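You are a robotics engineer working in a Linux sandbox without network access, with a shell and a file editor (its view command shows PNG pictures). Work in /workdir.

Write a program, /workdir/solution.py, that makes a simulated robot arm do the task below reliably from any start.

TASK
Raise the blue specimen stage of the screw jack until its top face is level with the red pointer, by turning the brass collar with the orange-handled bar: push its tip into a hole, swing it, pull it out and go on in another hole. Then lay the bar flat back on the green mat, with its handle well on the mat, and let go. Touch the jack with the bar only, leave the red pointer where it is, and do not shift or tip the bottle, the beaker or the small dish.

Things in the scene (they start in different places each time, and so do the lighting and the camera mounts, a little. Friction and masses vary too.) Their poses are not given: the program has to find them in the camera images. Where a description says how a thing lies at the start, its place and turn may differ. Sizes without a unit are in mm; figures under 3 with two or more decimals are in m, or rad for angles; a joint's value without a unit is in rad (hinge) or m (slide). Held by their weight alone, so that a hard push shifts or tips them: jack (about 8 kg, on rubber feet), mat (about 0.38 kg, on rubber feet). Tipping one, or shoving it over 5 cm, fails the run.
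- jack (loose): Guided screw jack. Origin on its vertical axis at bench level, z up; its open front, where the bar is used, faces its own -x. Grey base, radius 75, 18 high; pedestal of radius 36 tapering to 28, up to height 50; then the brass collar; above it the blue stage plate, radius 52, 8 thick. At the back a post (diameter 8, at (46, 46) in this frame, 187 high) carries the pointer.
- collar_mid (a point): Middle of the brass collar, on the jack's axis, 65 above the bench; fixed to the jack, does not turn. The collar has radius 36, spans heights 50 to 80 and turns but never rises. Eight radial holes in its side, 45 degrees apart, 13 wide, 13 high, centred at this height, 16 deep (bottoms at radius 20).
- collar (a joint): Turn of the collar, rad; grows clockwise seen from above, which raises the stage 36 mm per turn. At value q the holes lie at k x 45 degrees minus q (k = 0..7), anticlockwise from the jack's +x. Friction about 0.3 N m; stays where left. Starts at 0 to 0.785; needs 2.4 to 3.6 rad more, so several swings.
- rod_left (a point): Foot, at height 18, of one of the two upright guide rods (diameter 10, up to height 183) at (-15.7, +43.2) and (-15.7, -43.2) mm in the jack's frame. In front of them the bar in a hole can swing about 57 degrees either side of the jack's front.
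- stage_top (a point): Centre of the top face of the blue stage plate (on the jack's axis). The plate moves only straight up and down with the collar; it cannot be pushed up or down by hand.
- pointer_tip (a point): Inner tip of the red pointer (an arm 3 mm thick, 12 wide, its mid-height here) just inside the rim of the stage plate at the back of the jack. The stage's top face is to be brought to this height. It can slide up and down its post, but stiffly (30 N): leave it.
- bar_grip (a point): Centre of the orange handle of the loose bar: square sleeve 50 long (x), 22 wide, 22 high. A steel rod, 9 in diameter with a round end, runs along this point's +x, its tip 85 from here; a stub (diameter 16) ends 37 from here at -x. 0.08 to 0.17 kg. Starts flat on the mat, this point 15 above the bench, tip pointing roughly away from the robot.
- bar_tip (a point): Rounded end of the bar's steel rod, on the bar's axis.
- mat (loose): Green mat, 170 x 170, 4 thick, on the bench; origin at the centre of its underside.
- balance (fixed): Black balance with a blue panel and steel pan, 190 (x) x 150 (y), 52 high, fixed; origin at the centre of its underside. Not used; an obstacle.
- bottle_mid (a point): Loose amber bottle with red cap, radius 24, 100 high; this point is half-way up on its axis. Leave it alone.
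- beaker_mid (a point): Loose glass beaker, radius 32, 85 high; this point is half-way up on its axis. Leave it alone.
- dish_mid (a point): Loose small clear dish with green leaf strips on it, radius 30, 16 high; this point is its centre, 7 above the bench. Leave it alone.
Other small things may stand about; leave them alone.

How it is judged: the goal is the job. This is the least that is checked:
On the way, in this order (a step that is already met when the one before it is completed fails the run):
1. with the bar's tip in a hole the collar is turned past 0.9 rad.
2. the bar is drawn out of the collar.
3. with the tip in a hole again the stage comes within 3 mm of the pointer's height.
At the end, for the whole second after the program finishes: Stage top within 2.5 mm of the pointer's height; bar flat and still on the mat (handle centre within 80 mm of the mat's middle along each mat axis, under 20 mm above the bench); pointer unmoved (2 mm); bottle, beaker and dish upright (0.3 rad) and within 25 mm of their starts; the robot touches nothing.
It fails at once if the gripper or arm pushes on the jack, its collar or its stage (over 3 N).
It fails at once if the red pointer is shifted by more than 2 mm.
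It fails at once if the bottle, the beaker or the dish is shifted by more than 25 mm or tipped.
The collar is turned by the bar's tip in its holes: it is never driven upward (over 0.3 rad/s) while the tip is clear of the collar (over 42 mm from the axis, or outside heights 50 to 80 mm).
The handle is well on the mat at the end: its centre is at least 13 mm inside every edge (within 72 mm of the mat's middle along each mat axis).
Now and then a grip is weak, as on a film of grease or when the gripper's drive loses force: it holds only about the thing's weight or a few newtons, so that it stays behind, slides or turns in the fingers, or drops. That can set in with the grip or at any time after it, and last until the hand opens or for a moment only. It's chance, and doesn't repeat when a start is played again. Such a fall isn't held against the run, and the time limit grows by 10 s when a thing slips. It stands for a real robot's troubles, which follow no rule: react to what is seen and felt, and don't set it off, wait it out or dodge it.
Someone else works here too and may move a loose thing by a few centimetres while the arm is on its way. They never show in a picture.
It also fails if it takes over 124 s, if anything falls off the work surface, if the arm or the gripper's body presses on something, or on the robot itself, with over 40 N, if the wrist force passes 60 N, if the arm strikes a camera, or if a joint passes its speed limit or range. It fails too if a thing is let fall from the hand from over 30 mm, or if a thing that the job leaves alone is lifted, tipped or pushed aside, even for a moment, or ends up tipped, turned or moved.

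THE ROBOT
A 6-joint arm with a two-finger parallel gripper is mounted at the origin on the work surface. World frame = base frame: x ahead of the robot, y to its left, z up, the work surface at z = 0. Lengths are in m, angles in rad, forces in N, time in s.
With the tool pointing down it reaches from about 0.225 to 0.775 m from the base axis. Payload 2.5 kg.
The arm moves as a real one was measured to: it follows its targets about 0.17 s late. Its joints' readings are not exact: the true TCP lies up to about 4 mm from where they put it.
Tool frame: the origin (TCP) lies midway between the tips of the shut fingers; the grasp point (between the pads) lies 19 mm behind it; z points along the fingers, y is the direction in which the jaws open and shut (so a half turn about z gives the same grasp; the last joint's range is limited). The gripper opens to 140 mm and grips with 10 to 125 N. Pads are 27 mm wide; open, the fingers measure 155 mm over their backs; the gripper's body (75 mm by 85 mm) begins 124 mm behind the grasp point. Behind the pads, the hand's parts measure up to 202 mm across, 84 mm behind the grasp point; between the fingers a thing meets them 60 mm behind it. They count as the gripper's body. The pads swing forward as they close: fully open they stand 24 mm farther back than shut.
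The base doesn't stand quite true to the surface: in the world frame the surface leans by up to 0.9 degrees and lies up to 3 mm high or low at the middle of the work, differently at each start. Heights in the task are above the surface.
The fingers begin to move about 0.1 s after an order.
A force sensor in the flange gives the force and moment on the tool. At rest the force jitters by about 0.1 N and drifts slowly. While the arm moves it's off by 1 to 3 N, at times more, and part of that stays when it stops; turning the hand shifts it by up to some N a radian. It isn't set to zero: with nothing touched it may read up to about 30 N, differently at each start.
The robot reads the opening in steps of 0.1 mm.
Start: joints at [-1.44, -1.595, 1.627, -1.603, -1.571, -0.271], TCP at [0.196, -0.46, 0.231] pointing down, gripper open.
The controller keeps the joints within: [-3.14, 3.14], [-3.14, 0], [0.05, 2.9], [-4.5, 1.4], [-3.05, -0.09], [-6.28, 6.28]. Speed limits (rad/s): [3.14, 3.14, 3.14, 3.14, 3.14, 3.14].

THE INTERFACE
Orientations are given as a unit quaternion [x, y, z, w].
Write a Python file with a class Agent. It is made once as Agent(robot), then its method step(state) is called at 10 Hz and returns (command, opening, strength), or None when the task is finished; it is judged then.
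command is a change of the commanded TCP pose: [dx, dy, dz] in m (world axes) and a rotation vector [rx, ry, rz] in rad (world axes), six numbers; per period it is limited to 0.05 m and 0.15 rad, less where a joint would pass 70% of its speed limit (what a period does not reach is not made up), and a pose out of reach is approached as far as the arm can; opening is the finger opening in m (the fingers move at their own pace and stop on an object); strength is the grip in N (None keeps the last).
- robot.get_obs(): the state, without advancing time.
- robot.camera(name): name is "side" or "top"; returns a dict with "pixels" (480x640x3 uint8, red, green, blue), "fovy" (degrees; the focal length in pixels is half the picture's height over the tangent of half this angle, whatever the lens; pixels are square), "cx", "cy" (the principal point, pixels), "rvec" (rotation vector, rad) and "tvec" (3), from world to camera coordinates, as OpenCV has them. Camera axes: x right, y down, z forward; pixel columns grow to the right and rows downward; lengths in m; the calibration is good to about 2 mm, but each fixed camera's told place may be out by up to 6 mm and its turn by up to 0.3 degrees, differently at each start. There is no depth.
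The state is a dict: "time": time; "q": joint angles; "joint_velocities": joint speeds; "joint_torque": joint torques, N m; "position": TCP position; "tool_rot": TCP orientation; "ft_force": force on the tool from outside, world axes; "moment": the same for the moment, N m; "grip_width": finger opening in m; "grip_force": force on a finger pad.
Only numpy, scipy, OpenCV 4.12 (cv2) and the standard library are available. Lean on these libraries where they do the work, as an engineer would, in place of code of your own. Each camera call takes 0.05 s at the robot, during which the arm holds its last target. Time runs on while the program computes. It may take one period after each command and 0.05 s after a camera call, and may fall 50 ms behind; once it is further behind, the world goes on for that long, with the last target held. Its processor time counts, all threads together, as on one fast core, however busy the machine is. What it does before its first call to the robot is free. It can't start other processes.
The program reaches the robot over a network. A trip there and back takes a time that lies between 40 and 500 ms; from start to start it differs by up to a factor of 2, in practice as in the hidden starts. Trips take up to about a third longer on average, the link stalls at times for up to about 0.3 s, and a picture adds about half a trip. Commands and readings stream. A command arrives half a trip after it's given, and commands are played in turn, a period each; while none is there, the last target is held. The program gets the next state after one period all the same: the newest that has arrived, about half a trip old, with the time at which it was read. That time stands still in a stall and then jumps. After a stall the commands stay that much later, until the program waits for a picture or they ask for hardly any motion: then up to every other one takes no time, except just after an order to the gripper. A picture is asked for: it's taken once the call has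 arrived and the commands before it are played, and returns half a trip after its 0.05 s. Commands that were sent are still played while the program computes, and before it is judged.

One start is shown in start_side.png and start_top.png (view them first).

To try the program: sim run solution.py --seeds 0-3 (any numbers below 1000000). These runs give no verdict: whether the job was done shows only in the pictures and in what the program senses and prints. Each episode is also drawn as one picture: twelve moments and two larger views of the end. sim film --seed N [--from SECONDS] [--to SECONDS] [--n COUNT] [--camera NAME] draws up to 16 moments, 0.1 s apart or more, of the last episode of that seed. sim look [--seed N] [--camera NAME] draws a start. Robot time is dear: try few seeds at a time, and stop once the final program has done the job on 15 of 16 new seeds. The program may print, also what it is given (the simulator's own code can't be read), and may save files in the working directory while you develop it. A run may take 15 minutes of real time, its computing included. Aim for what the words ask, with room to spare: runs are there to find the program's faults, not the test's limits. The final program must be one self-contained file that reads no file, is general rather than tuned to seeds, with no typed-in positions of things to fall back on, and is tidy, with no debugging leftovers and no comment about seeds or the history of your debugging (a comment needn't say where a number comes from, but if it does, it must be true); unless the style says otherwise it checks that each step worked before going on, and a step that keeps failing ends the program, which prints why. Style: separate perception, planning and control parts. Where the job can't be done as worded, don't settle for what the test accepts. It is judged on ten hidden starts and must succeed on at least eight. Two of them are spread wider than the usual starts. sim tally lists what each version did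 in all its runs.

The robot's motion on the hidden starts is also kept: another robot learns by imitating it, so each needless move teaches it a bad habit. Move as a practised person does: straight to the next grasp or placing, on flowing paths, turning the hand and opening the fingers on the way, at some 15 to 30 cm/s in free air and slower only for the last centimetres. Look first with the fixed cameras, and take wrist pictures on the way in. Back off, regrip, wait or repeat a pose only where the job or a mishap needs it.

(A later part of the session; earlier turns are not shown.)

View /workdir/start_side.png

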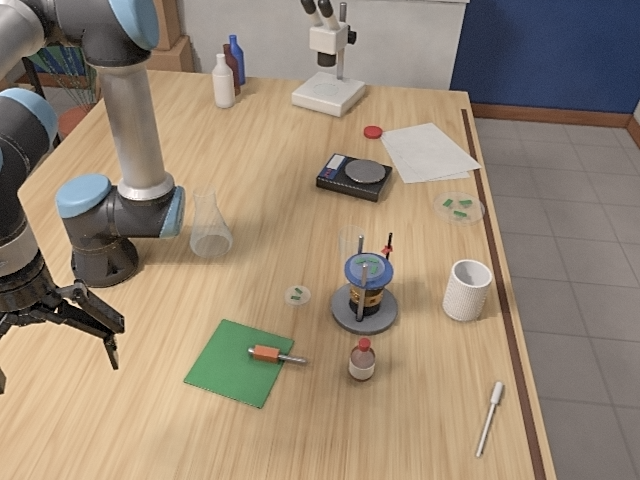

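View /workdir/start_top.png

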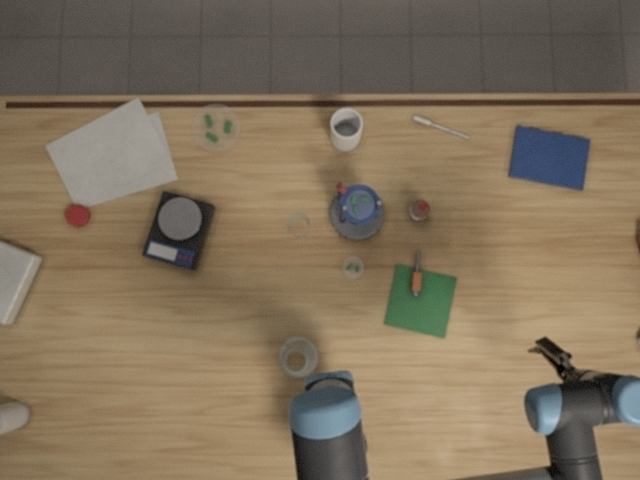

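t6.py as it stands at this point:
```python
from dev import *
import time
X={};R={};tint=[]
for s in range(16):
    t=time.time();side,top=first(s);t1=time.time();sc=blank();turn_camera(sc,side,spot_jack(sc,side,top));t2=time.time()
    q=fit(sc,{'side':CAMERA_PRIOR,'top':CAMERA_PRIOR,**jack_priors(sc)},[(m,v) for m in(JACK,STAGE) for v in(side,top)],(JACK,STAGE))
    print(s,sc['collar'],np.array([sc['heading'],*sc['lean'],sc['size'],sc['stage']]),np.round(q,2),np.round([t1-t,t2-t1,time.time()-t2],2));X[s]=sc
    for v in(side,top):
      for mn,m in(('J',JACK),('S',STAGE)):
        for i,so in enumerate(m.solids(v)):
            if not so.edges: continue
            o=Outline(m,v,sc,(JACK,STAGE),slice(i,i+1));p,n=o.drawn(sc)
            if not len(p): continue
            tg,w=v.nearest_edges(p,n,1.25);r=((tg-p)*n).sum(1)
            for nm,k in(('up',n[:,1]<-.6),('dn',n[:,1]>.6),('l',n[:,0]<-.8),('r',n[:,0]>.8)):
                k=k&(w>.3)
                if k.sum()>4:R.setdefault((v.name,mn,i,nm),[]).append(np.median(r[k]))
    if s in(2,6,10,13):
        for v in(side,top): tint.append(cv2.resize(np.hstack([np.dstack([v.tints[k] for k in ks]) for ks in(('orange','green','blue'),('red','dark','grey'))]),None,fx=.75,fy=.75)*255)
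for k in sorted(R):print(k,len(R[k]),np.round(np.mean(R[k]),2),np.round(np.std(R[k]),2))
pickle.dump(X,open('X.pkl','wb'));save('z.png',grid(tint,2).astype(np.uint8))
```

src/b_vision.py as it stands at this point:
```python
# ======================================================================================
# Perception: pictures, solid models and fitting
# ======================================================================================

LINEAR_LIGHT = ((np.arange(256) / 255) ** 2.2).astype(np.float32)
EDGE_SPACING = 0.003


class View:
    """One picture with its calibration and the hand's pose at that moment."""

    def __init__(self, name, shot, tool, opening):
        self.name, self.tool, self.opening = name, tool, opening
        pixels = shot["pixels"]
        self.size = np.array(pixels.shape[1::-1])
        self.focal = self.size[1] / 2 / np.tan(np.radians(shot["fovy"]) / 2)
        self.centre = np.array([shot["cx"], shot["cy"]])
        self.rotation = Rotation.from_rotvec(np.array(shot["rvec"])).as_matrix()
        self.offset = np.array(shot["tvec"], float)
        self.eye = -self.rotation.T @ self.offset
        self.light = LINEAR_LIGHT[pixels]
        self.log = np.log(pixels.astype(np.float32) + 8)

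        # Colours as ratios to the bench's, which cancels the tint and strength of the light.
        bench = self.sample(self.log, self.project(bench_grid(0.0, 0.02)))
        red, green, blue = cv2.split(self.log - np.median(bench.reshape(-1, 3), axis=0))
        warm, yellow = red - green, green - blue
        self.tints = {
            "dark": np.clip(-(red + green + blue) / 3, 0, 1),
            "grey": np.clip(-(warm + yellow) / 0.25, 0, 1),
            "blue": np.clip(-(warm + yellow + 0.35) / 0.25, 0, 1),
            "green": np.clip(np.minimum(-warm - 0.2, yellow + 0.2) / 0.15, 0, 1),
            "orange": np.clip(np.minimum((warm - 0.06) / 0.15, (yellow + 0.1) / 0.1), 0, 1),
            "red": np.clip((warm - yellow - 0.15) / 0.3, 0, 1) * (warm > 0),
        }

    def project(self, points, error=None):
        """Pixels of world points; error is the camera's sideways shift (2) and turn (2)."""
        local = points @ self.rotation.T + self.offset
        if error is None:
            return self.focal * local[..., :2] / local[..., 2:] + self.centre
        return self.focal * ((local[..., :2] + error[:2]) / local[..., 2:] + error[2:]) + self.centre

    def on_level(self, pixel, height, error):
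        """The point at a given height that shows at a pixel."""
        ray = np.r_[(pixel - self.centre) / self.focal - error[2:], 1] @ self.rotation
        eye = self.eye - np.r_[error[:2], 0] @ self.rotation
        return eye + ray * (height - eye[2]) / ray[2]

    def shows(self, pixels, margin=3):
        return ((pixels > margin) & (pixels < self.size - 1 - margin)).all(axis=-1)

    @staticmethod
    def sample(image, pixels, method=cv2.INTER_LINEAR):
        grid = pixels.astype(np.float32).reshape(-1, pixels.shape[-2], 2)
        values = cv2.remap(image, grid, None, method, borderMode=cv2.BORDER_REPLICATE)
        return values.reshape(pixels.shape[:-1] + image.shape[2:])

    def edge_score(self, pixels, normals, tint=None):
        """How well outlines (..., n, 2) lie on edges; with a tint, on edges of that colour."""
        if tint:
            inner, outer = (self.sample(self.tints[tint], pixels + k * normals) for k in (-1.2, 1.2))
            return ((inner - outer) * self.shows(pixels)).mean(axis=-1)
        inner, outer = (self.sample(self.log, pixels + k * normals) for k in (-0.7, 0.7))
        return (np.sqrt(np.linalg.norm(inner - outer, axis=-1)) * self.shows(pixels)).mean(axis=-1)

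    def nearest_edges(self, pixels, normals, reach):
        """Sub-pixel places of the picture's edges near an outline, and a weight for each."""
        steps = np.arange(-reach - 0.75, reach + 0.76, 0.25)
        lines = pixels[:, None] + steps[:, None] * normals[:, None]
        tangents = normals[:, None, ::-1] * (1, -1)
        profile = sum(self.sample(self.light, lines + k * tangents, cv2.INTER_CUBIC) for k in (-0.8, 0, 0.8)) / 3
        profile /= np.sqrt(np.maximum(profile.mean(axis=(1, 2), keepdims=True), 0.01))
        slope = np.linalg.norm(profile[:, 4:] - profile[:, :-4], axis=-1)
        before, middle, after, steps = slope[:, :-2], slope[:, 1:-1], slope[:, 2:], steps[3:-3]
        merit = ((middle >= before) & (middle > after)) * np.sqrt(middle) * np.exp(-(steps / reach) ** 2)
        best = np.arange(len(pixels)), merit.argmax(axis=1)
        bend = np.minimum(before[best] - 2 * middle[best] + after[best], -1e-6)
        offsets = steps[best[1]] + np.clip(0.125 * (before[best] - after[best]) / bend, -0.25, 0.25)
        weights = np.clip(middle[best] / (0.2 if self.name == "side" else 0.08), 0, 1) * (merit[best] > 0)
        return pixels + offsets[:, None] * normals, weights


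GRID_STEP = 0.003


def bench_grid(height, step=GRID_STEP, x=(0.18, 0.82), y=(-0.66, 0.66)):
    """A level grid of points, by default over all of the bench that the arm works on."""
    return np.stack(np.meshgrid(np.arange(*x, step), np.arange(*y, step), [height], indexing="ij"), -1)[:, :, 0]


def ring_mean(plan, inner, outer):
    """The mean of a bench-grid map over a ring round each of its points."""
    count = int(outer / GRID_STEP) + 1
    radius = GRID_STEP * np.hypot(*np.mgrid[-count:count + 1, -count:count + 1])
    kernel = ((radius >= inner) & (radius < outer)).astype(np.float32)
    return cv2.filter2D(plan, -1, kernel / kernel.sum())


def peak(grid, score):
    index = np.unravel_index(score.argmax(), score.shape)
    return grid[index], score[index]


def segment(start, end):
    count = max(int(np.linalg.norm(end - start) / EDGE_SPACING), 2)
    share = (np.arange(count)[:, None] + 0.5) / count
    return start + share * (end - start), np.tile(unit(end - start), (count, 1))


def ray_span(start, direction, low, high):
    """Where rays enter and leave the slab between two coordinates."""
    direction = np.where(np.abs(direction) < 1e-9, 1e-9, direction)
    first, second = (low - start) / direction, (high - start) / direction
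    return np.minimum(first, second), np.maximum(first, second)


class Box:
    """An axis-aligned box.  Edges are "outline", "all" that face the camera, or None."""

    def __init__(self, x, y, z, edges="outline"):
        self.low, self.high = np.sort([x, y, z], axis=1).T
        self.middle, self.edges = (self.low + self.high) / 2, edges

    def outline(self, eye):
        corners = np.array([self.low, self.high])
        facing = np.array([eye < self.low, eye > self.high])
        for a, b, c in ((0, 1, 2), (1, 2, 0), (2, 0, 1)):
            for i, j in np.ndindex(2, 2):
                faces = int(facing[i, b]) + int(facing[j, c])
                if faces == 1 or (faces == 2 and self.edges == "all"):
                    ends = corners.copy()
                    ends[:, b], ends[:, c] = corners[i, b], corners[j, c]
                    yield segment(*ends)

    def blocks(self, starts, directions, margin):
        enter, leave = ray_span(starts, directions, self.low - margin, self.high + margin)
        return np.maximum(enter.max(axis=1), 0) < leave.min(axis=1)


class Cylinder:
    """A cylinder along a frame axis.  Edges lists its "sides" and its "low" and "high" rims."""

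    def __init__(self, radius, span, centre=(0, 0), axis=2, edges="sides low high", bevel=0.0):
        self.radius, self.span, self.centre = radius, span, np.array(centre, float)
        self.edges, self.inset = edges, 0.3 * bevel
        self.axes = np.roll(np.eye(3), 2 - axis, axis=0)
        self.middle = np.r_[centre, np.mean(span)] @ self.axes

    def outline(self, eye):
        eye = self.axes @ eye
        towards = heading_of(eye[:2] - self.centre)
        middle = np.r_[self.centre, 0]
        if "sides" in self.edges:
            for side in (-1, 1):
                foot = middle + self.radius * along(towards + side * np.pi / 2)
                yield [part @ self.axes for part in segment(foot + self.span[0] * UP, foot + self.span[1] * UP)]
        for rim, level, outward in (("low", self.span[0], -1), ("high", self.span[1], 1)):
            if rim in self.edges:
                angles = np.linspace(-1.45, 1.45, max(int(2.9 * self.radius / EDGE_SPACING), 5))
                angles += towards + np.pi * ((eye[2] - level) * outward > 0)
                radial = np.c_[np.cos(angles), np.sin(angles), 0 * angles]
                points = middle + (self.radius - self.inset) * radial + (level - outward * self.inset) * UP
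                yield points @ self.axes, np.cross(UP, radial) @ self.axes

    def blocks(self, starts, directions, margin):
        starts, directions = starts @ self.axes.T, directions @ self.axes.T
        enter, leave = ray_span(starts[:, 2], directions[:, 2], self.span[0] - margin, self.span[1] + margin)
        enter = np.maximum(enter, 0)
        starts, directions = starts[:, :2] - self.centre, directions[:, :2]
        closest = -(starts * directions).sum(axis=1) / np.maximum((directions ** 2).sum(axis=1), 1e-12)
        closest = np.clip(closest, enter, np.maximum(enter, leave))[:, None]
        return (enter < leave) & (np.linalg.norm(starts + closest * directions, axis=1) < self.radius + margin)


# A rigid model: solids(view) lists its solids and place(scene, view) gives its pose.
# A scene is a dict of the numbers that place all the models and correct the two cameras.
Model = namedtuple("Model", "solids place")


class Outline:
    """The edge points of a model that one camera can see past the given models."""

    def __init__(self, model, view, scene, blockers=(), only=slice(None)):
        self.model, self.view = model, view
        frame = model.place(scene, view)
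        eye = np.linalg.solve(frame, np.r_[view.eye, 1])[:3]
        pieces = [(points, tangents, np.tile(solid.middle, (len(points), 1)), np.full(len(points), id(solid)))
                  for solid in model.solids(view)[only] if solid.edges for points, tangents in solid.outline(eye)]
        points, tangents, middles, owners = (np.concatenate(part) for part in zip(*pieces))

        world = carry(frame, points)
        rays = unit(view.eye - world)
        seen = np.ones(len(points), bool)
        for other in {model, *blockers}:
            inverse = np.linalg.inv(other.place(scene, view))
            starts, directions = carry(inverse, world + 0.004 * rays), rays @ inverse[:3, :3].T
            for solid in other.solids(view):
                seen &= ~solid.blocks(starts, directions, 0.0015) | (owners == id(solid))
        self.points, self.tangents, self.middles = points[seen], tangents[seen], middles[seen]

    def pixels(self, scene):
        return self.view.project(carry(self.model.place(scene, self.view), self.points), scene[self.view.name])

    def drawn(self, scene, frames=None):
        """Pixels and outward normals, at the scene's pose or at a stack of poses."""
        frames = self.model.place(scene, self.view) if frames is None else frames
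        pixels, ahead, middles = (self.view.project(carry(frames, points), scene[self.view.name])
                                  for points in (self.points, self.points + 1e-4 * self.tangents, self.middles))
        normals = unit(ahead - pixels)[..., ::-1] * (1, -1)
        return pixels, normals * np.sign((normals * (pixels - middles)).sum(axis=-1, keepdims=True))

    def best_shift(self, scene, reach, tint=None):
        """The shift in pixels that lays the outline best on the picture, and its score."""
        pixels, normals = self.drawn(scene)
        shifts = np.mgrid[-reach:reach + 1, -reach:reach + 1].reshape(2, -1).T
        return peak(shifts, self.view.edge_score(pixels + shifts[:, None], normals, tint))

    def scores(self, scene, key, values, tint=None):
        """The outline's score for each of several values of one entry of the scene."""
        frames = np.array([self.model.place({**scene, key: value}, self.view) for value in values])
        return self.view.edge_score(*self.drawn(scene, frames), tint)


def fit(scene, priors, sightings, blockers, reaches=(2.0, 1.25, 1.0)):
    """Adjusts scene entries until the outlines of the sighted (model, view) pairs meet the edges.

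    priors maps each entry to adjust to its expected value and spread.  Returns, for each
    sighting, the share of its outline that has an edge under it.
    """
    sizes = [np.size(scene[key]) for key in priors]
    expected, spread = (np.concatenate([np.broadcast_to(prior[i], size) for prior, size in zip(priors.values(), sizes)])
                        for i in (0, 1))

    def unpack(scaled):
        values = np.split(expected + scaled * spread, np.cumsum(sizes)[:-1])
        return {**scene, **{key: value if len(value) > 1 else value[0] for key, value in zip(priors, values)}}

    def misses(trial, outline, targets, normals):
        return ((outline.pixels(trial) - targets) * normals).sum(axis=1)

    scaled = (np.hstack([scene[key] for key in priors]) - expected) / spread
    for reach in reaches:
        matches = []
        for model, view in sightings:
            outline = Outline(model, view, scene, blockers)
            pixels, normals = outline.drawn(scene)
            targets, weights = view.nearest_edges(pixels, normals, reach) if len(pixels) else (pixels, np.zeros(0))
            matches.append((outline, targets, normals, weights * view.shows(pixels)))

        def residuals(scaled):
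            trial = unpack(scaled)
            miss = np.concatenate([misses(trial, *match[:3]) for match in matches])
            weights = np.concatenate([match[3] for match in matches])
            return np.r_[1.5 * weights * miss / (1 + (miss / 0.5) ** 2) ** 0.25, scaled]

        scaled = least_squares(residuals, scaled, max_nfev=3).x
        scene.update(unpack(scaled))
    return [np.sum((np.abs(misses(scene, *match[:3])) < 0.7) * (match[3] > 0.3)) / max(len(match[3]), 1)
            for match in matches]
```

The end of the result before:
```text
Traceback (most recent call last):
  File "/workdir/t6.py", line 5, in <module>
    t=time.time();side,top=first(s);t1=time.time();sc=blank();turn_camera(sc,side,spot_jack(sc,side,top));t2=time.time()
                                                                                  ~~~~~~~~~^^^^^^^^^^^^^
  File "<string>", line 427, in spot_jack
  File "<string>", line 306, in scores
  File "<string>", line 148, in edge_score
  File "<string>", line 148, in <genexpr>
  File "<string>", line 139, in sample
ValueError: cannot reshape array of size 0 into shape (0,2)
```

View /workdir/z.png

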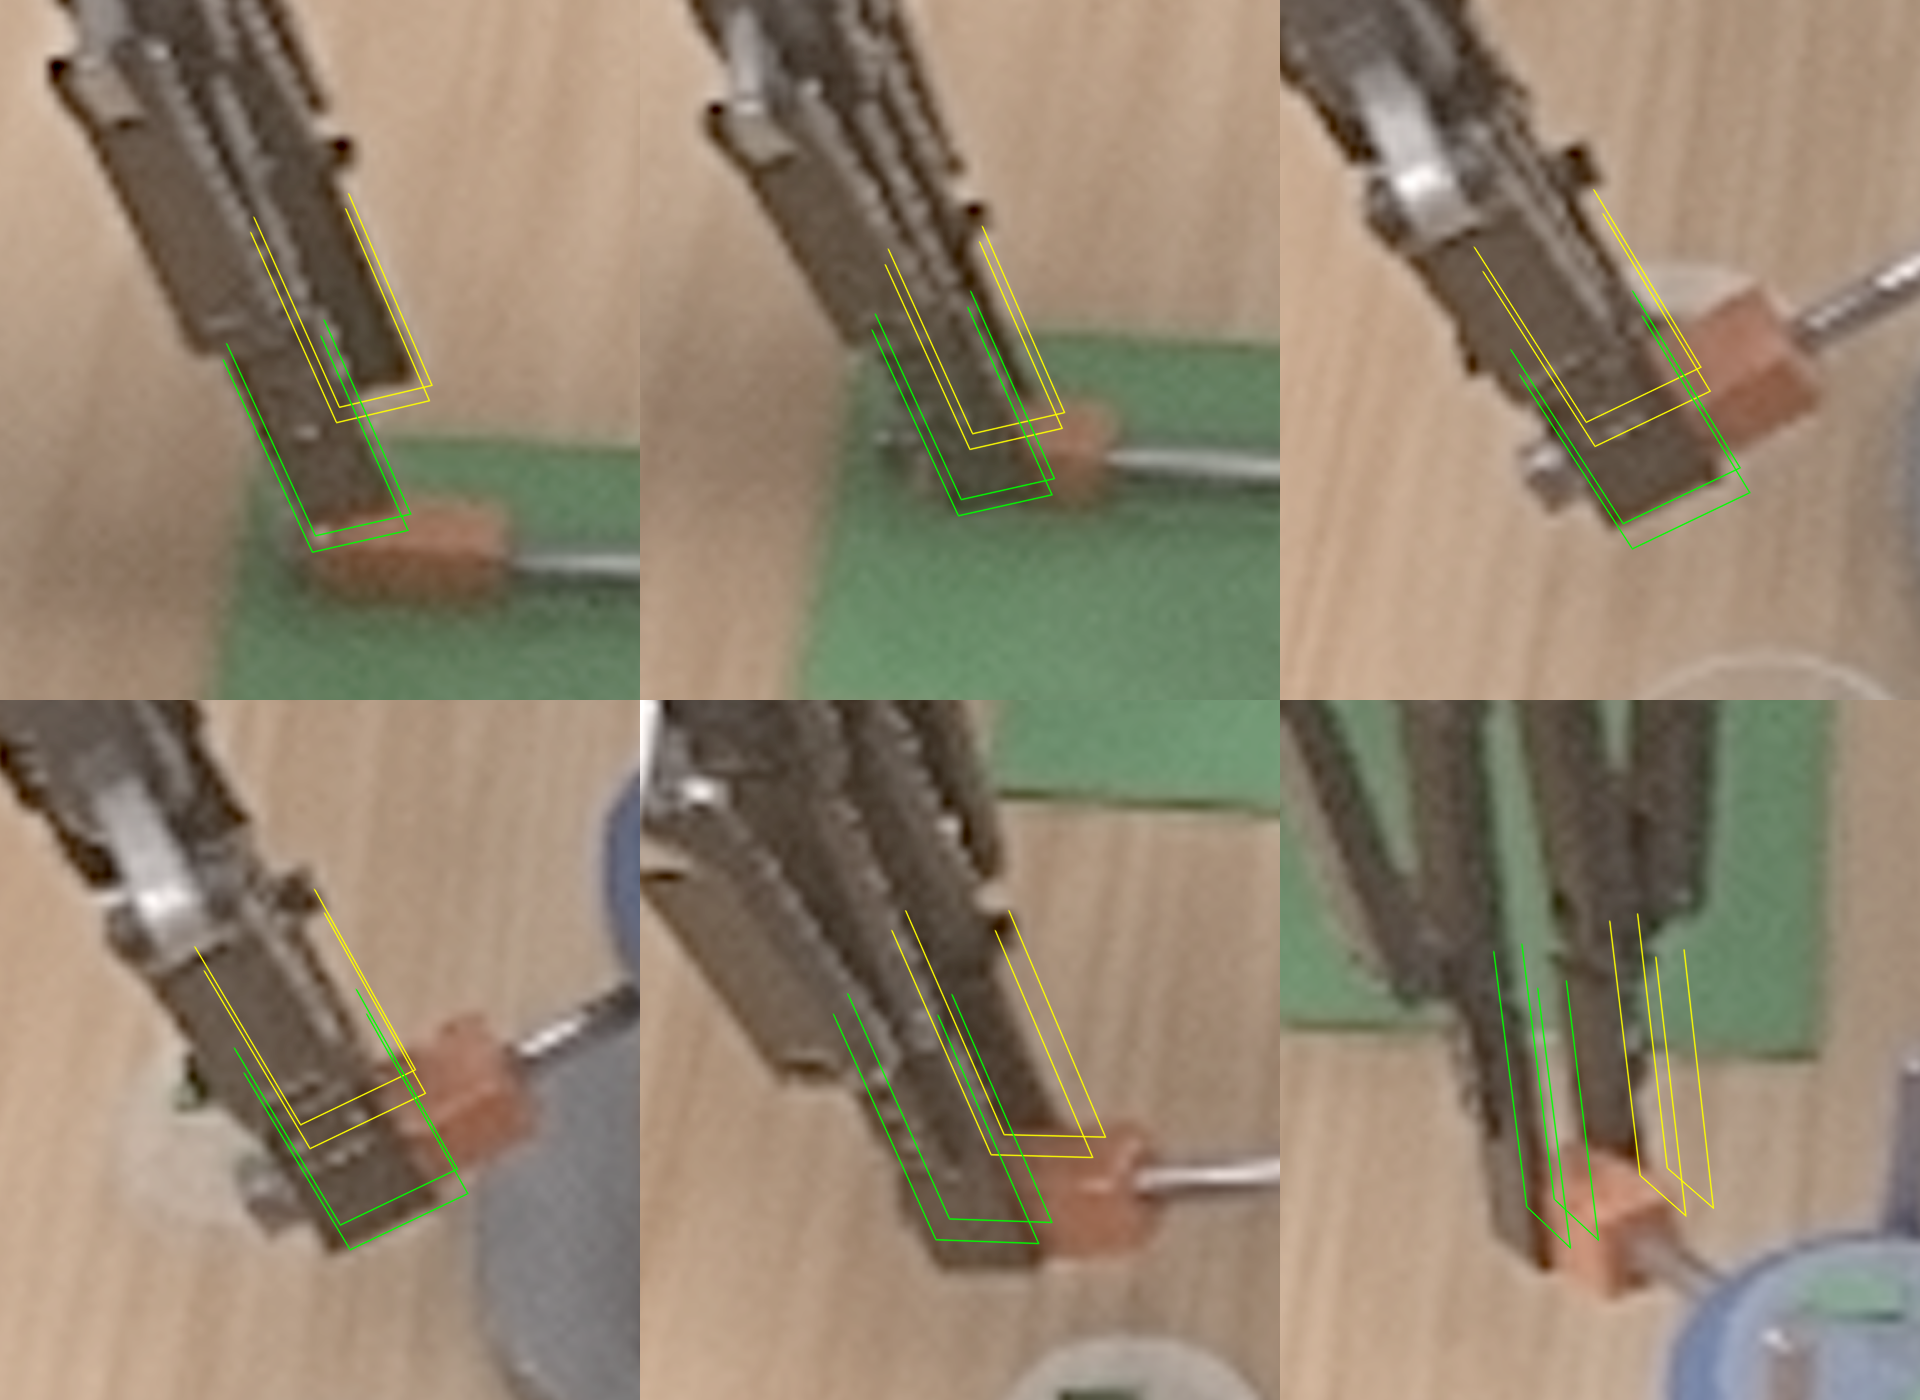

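```bash
cd /workdir; python3 - <<'E'
s=open('src/b_vision.py').read()
s=s.replace("np.full(len(points), id(solid)))\n                  for solid in model.solids(view)[only] if solid.edges for points, tangents in solid.outline(eye)]","np.full(len(points), index))\n                  for index, solid in list(enumerate(model.solids(view)))[only] if solid.edges\n                  for points, tangents in solid.outline(eye)]")
s=s.replace("for solid in other.solids(view):\n                seen &= ~solid.blocks(starts, directions, 0.0015) | (owners == id(solid))","for index, solid in enumerate(other.solids(view)):\n                seen &= ~solid.blocks(starts, directions, 0.0015) | ((owners == index) & (other is model))")
open('src/b_vision.py','w').write(s)
E
python3 t6.py
```

View /workdir/z.png

```text
0 [ 0.6447 -0.0767  0.0649] [-0.2986  0.006  -0.0019  1.0031  0.1287] [0.85 0.64 0.99 0.63] [0.33 0.13 0.1 ]
1 [0.5336 0.1044 0.0619] [-0.3082  0.0057 -0.0032  1.0076  0.1276] [0.87 0.45 0.89 0.72] [0.24 0.12 0.16]
2 [0.5958 0.0617 0.0664] [-0.2405 -0.0013  0.0012  1.0018  0.1348] [0.89 0.61 0.71 0.69] [0.09 0.13 0.16]
3 [ 0.6568 -0.0044  0.0649] [ 0.053  -0.01   -0.0026  0.997   0.1264] [0.96 0.75 0.94 0.76] [0.11 0.09 0.11]
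4 [ 0.6197 -0.083   0.0653] [-0.2523  0.011   0.0009  0.9906  0.1302] [0.9  0.57 0.92 0.71] [0.08 0.11 0.12]
5 [0.5694 0.0118 0.0659] [-0.1289  0.0033 -0.0029  1.0086  0.1245] [0.96 0.66 0.87 0.62] [0.05 0.1  0.12]
6 [ 0.6666 -0.0314  0.0664] [-0.0758  0.0083 -0.0047  1.0014  0.1293] [0.92 0.63 0.95 0.69] [0.04 0.1  0.1 ]
7 [0.6326 0.0662 0.0677] [-0.1545 -0.003   0.0025  1.003   0.1264] [0.9  0.54 0.89 0.61] [0.05 0.1  0.12]
8 [ 0.6788 -0.0892  0.064 ] [ 0.2343  0.0079 -0.0012  1.0027  0.1287] [0.9  0.67 0.97 0.68] [0.07 0.13 0.15]
9 [ 0.6073 -0.1084  0.0649] [ 0.1677  0.0091 -0.0025  0.9898  0.1299] [0.95 0.87 0.96 0.9 ] [0.04 0.12 0.13]
10 [ 0.5714 -0.0549  0.0673] [-0.219   0.0121 -0.0022  0.9998  0.1268] [0.87 0.64 0.95 0.61] [0.05 0.12 0.16]
11 [ 0.6581 -0.002   0.0655] [-0.2739  0.0008 -0.0058  1.0083  0.1261] [0.93 0.61 1.   0.71] [0.09 0.13 0.16]
12 [0.4859 0.1206 0.0644] [-0.2516 -0.0072 -0.0034  0.9933  0.1299] [0.83 0.81 0.95 0.87] [0.07 0.11 0.16]
13 [0.5919 0.0338 0.0658] [-0.1409  0.0171 -0.0019  1.0102  0.1332] [0.93 0.64 0.71 0.79] [0.04 0.1  0.12]
14 [ 0.6817 -0.0648  0.0636] [ 0.2255 -0.0042 -0.0048  1.0091  0.1286] [0.92 0.44 0.97 0.68] [0.05 0.1  0.11]
15 [0.6233 0.03   0.0643] [-0.2675  0.0073  0.0006  1.0006  0.1275] [0.92 0.54 0.97 0.78] [0.04 0.11 0.12]
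('side', 'J', 0, 'dn') 16 0.2 0.08
('side', 'J', 0, 'l') 16 0.09 0.16
('side', 'J', 0, 'r') 16 0.13 0.2
('side', 'J', 0, 'up') 16 -0.24 0.15
('side', 'J', 1, 'dn') 16 -0.43 0.08
('side', 'J', 1, 'l') 13 -0.43 0.12
('side', 'J', 1, 'r') 3 -0.43 0.11
('side', 'J', 2, 'dn') 16 -0.45 0.14
('side', 'J', 2, 'l') 12 -0.5 0.35
('side', 'J', 2, 'r') 3 -0.18 0.16
('side', 'J', 3, 'l') 16 -0.16 0.14
('side', 'J', 3, 'r') 16 -0.12 0.06
('side', 'J', 4, 'l') 16 -0.08 0.14
('side', 'J', 4, 'r') 16 0.05 0.17
('side', 'J', 5, 'l') 16 -0.23 0.04
('side', 'J', 5, 'r') 16 -0.18 0.06
('side', 'S', 0, 'dn') 16 -0.05 0.1
('side', 'S', 0, 'l') 16 -0.23 0.18
('side', 'S', 0, 'r') 16 -0.06 0.18
('side', 'S', 0, 'up') 16 -0.06 0.11
('top', 'J', 0, 'dn') 16 0.18 0.34
('top', 'J', 0, 'l') 16 0.01 0.3
('top', 'J', 0, 'r') 16 -0.01 0.45
('top', 'J', 0, 'up') 15 -0.03 0.41
('top', 'S', 0, 'dn') 16 -0.23 0.24
('top', 'S', 0, 'l') 16 -0.15 0.21
('top', 'S', 0, 'r') 16 -0.08 0.29
('top', 'S', 0, 'up') 16 0.18 0.22
```

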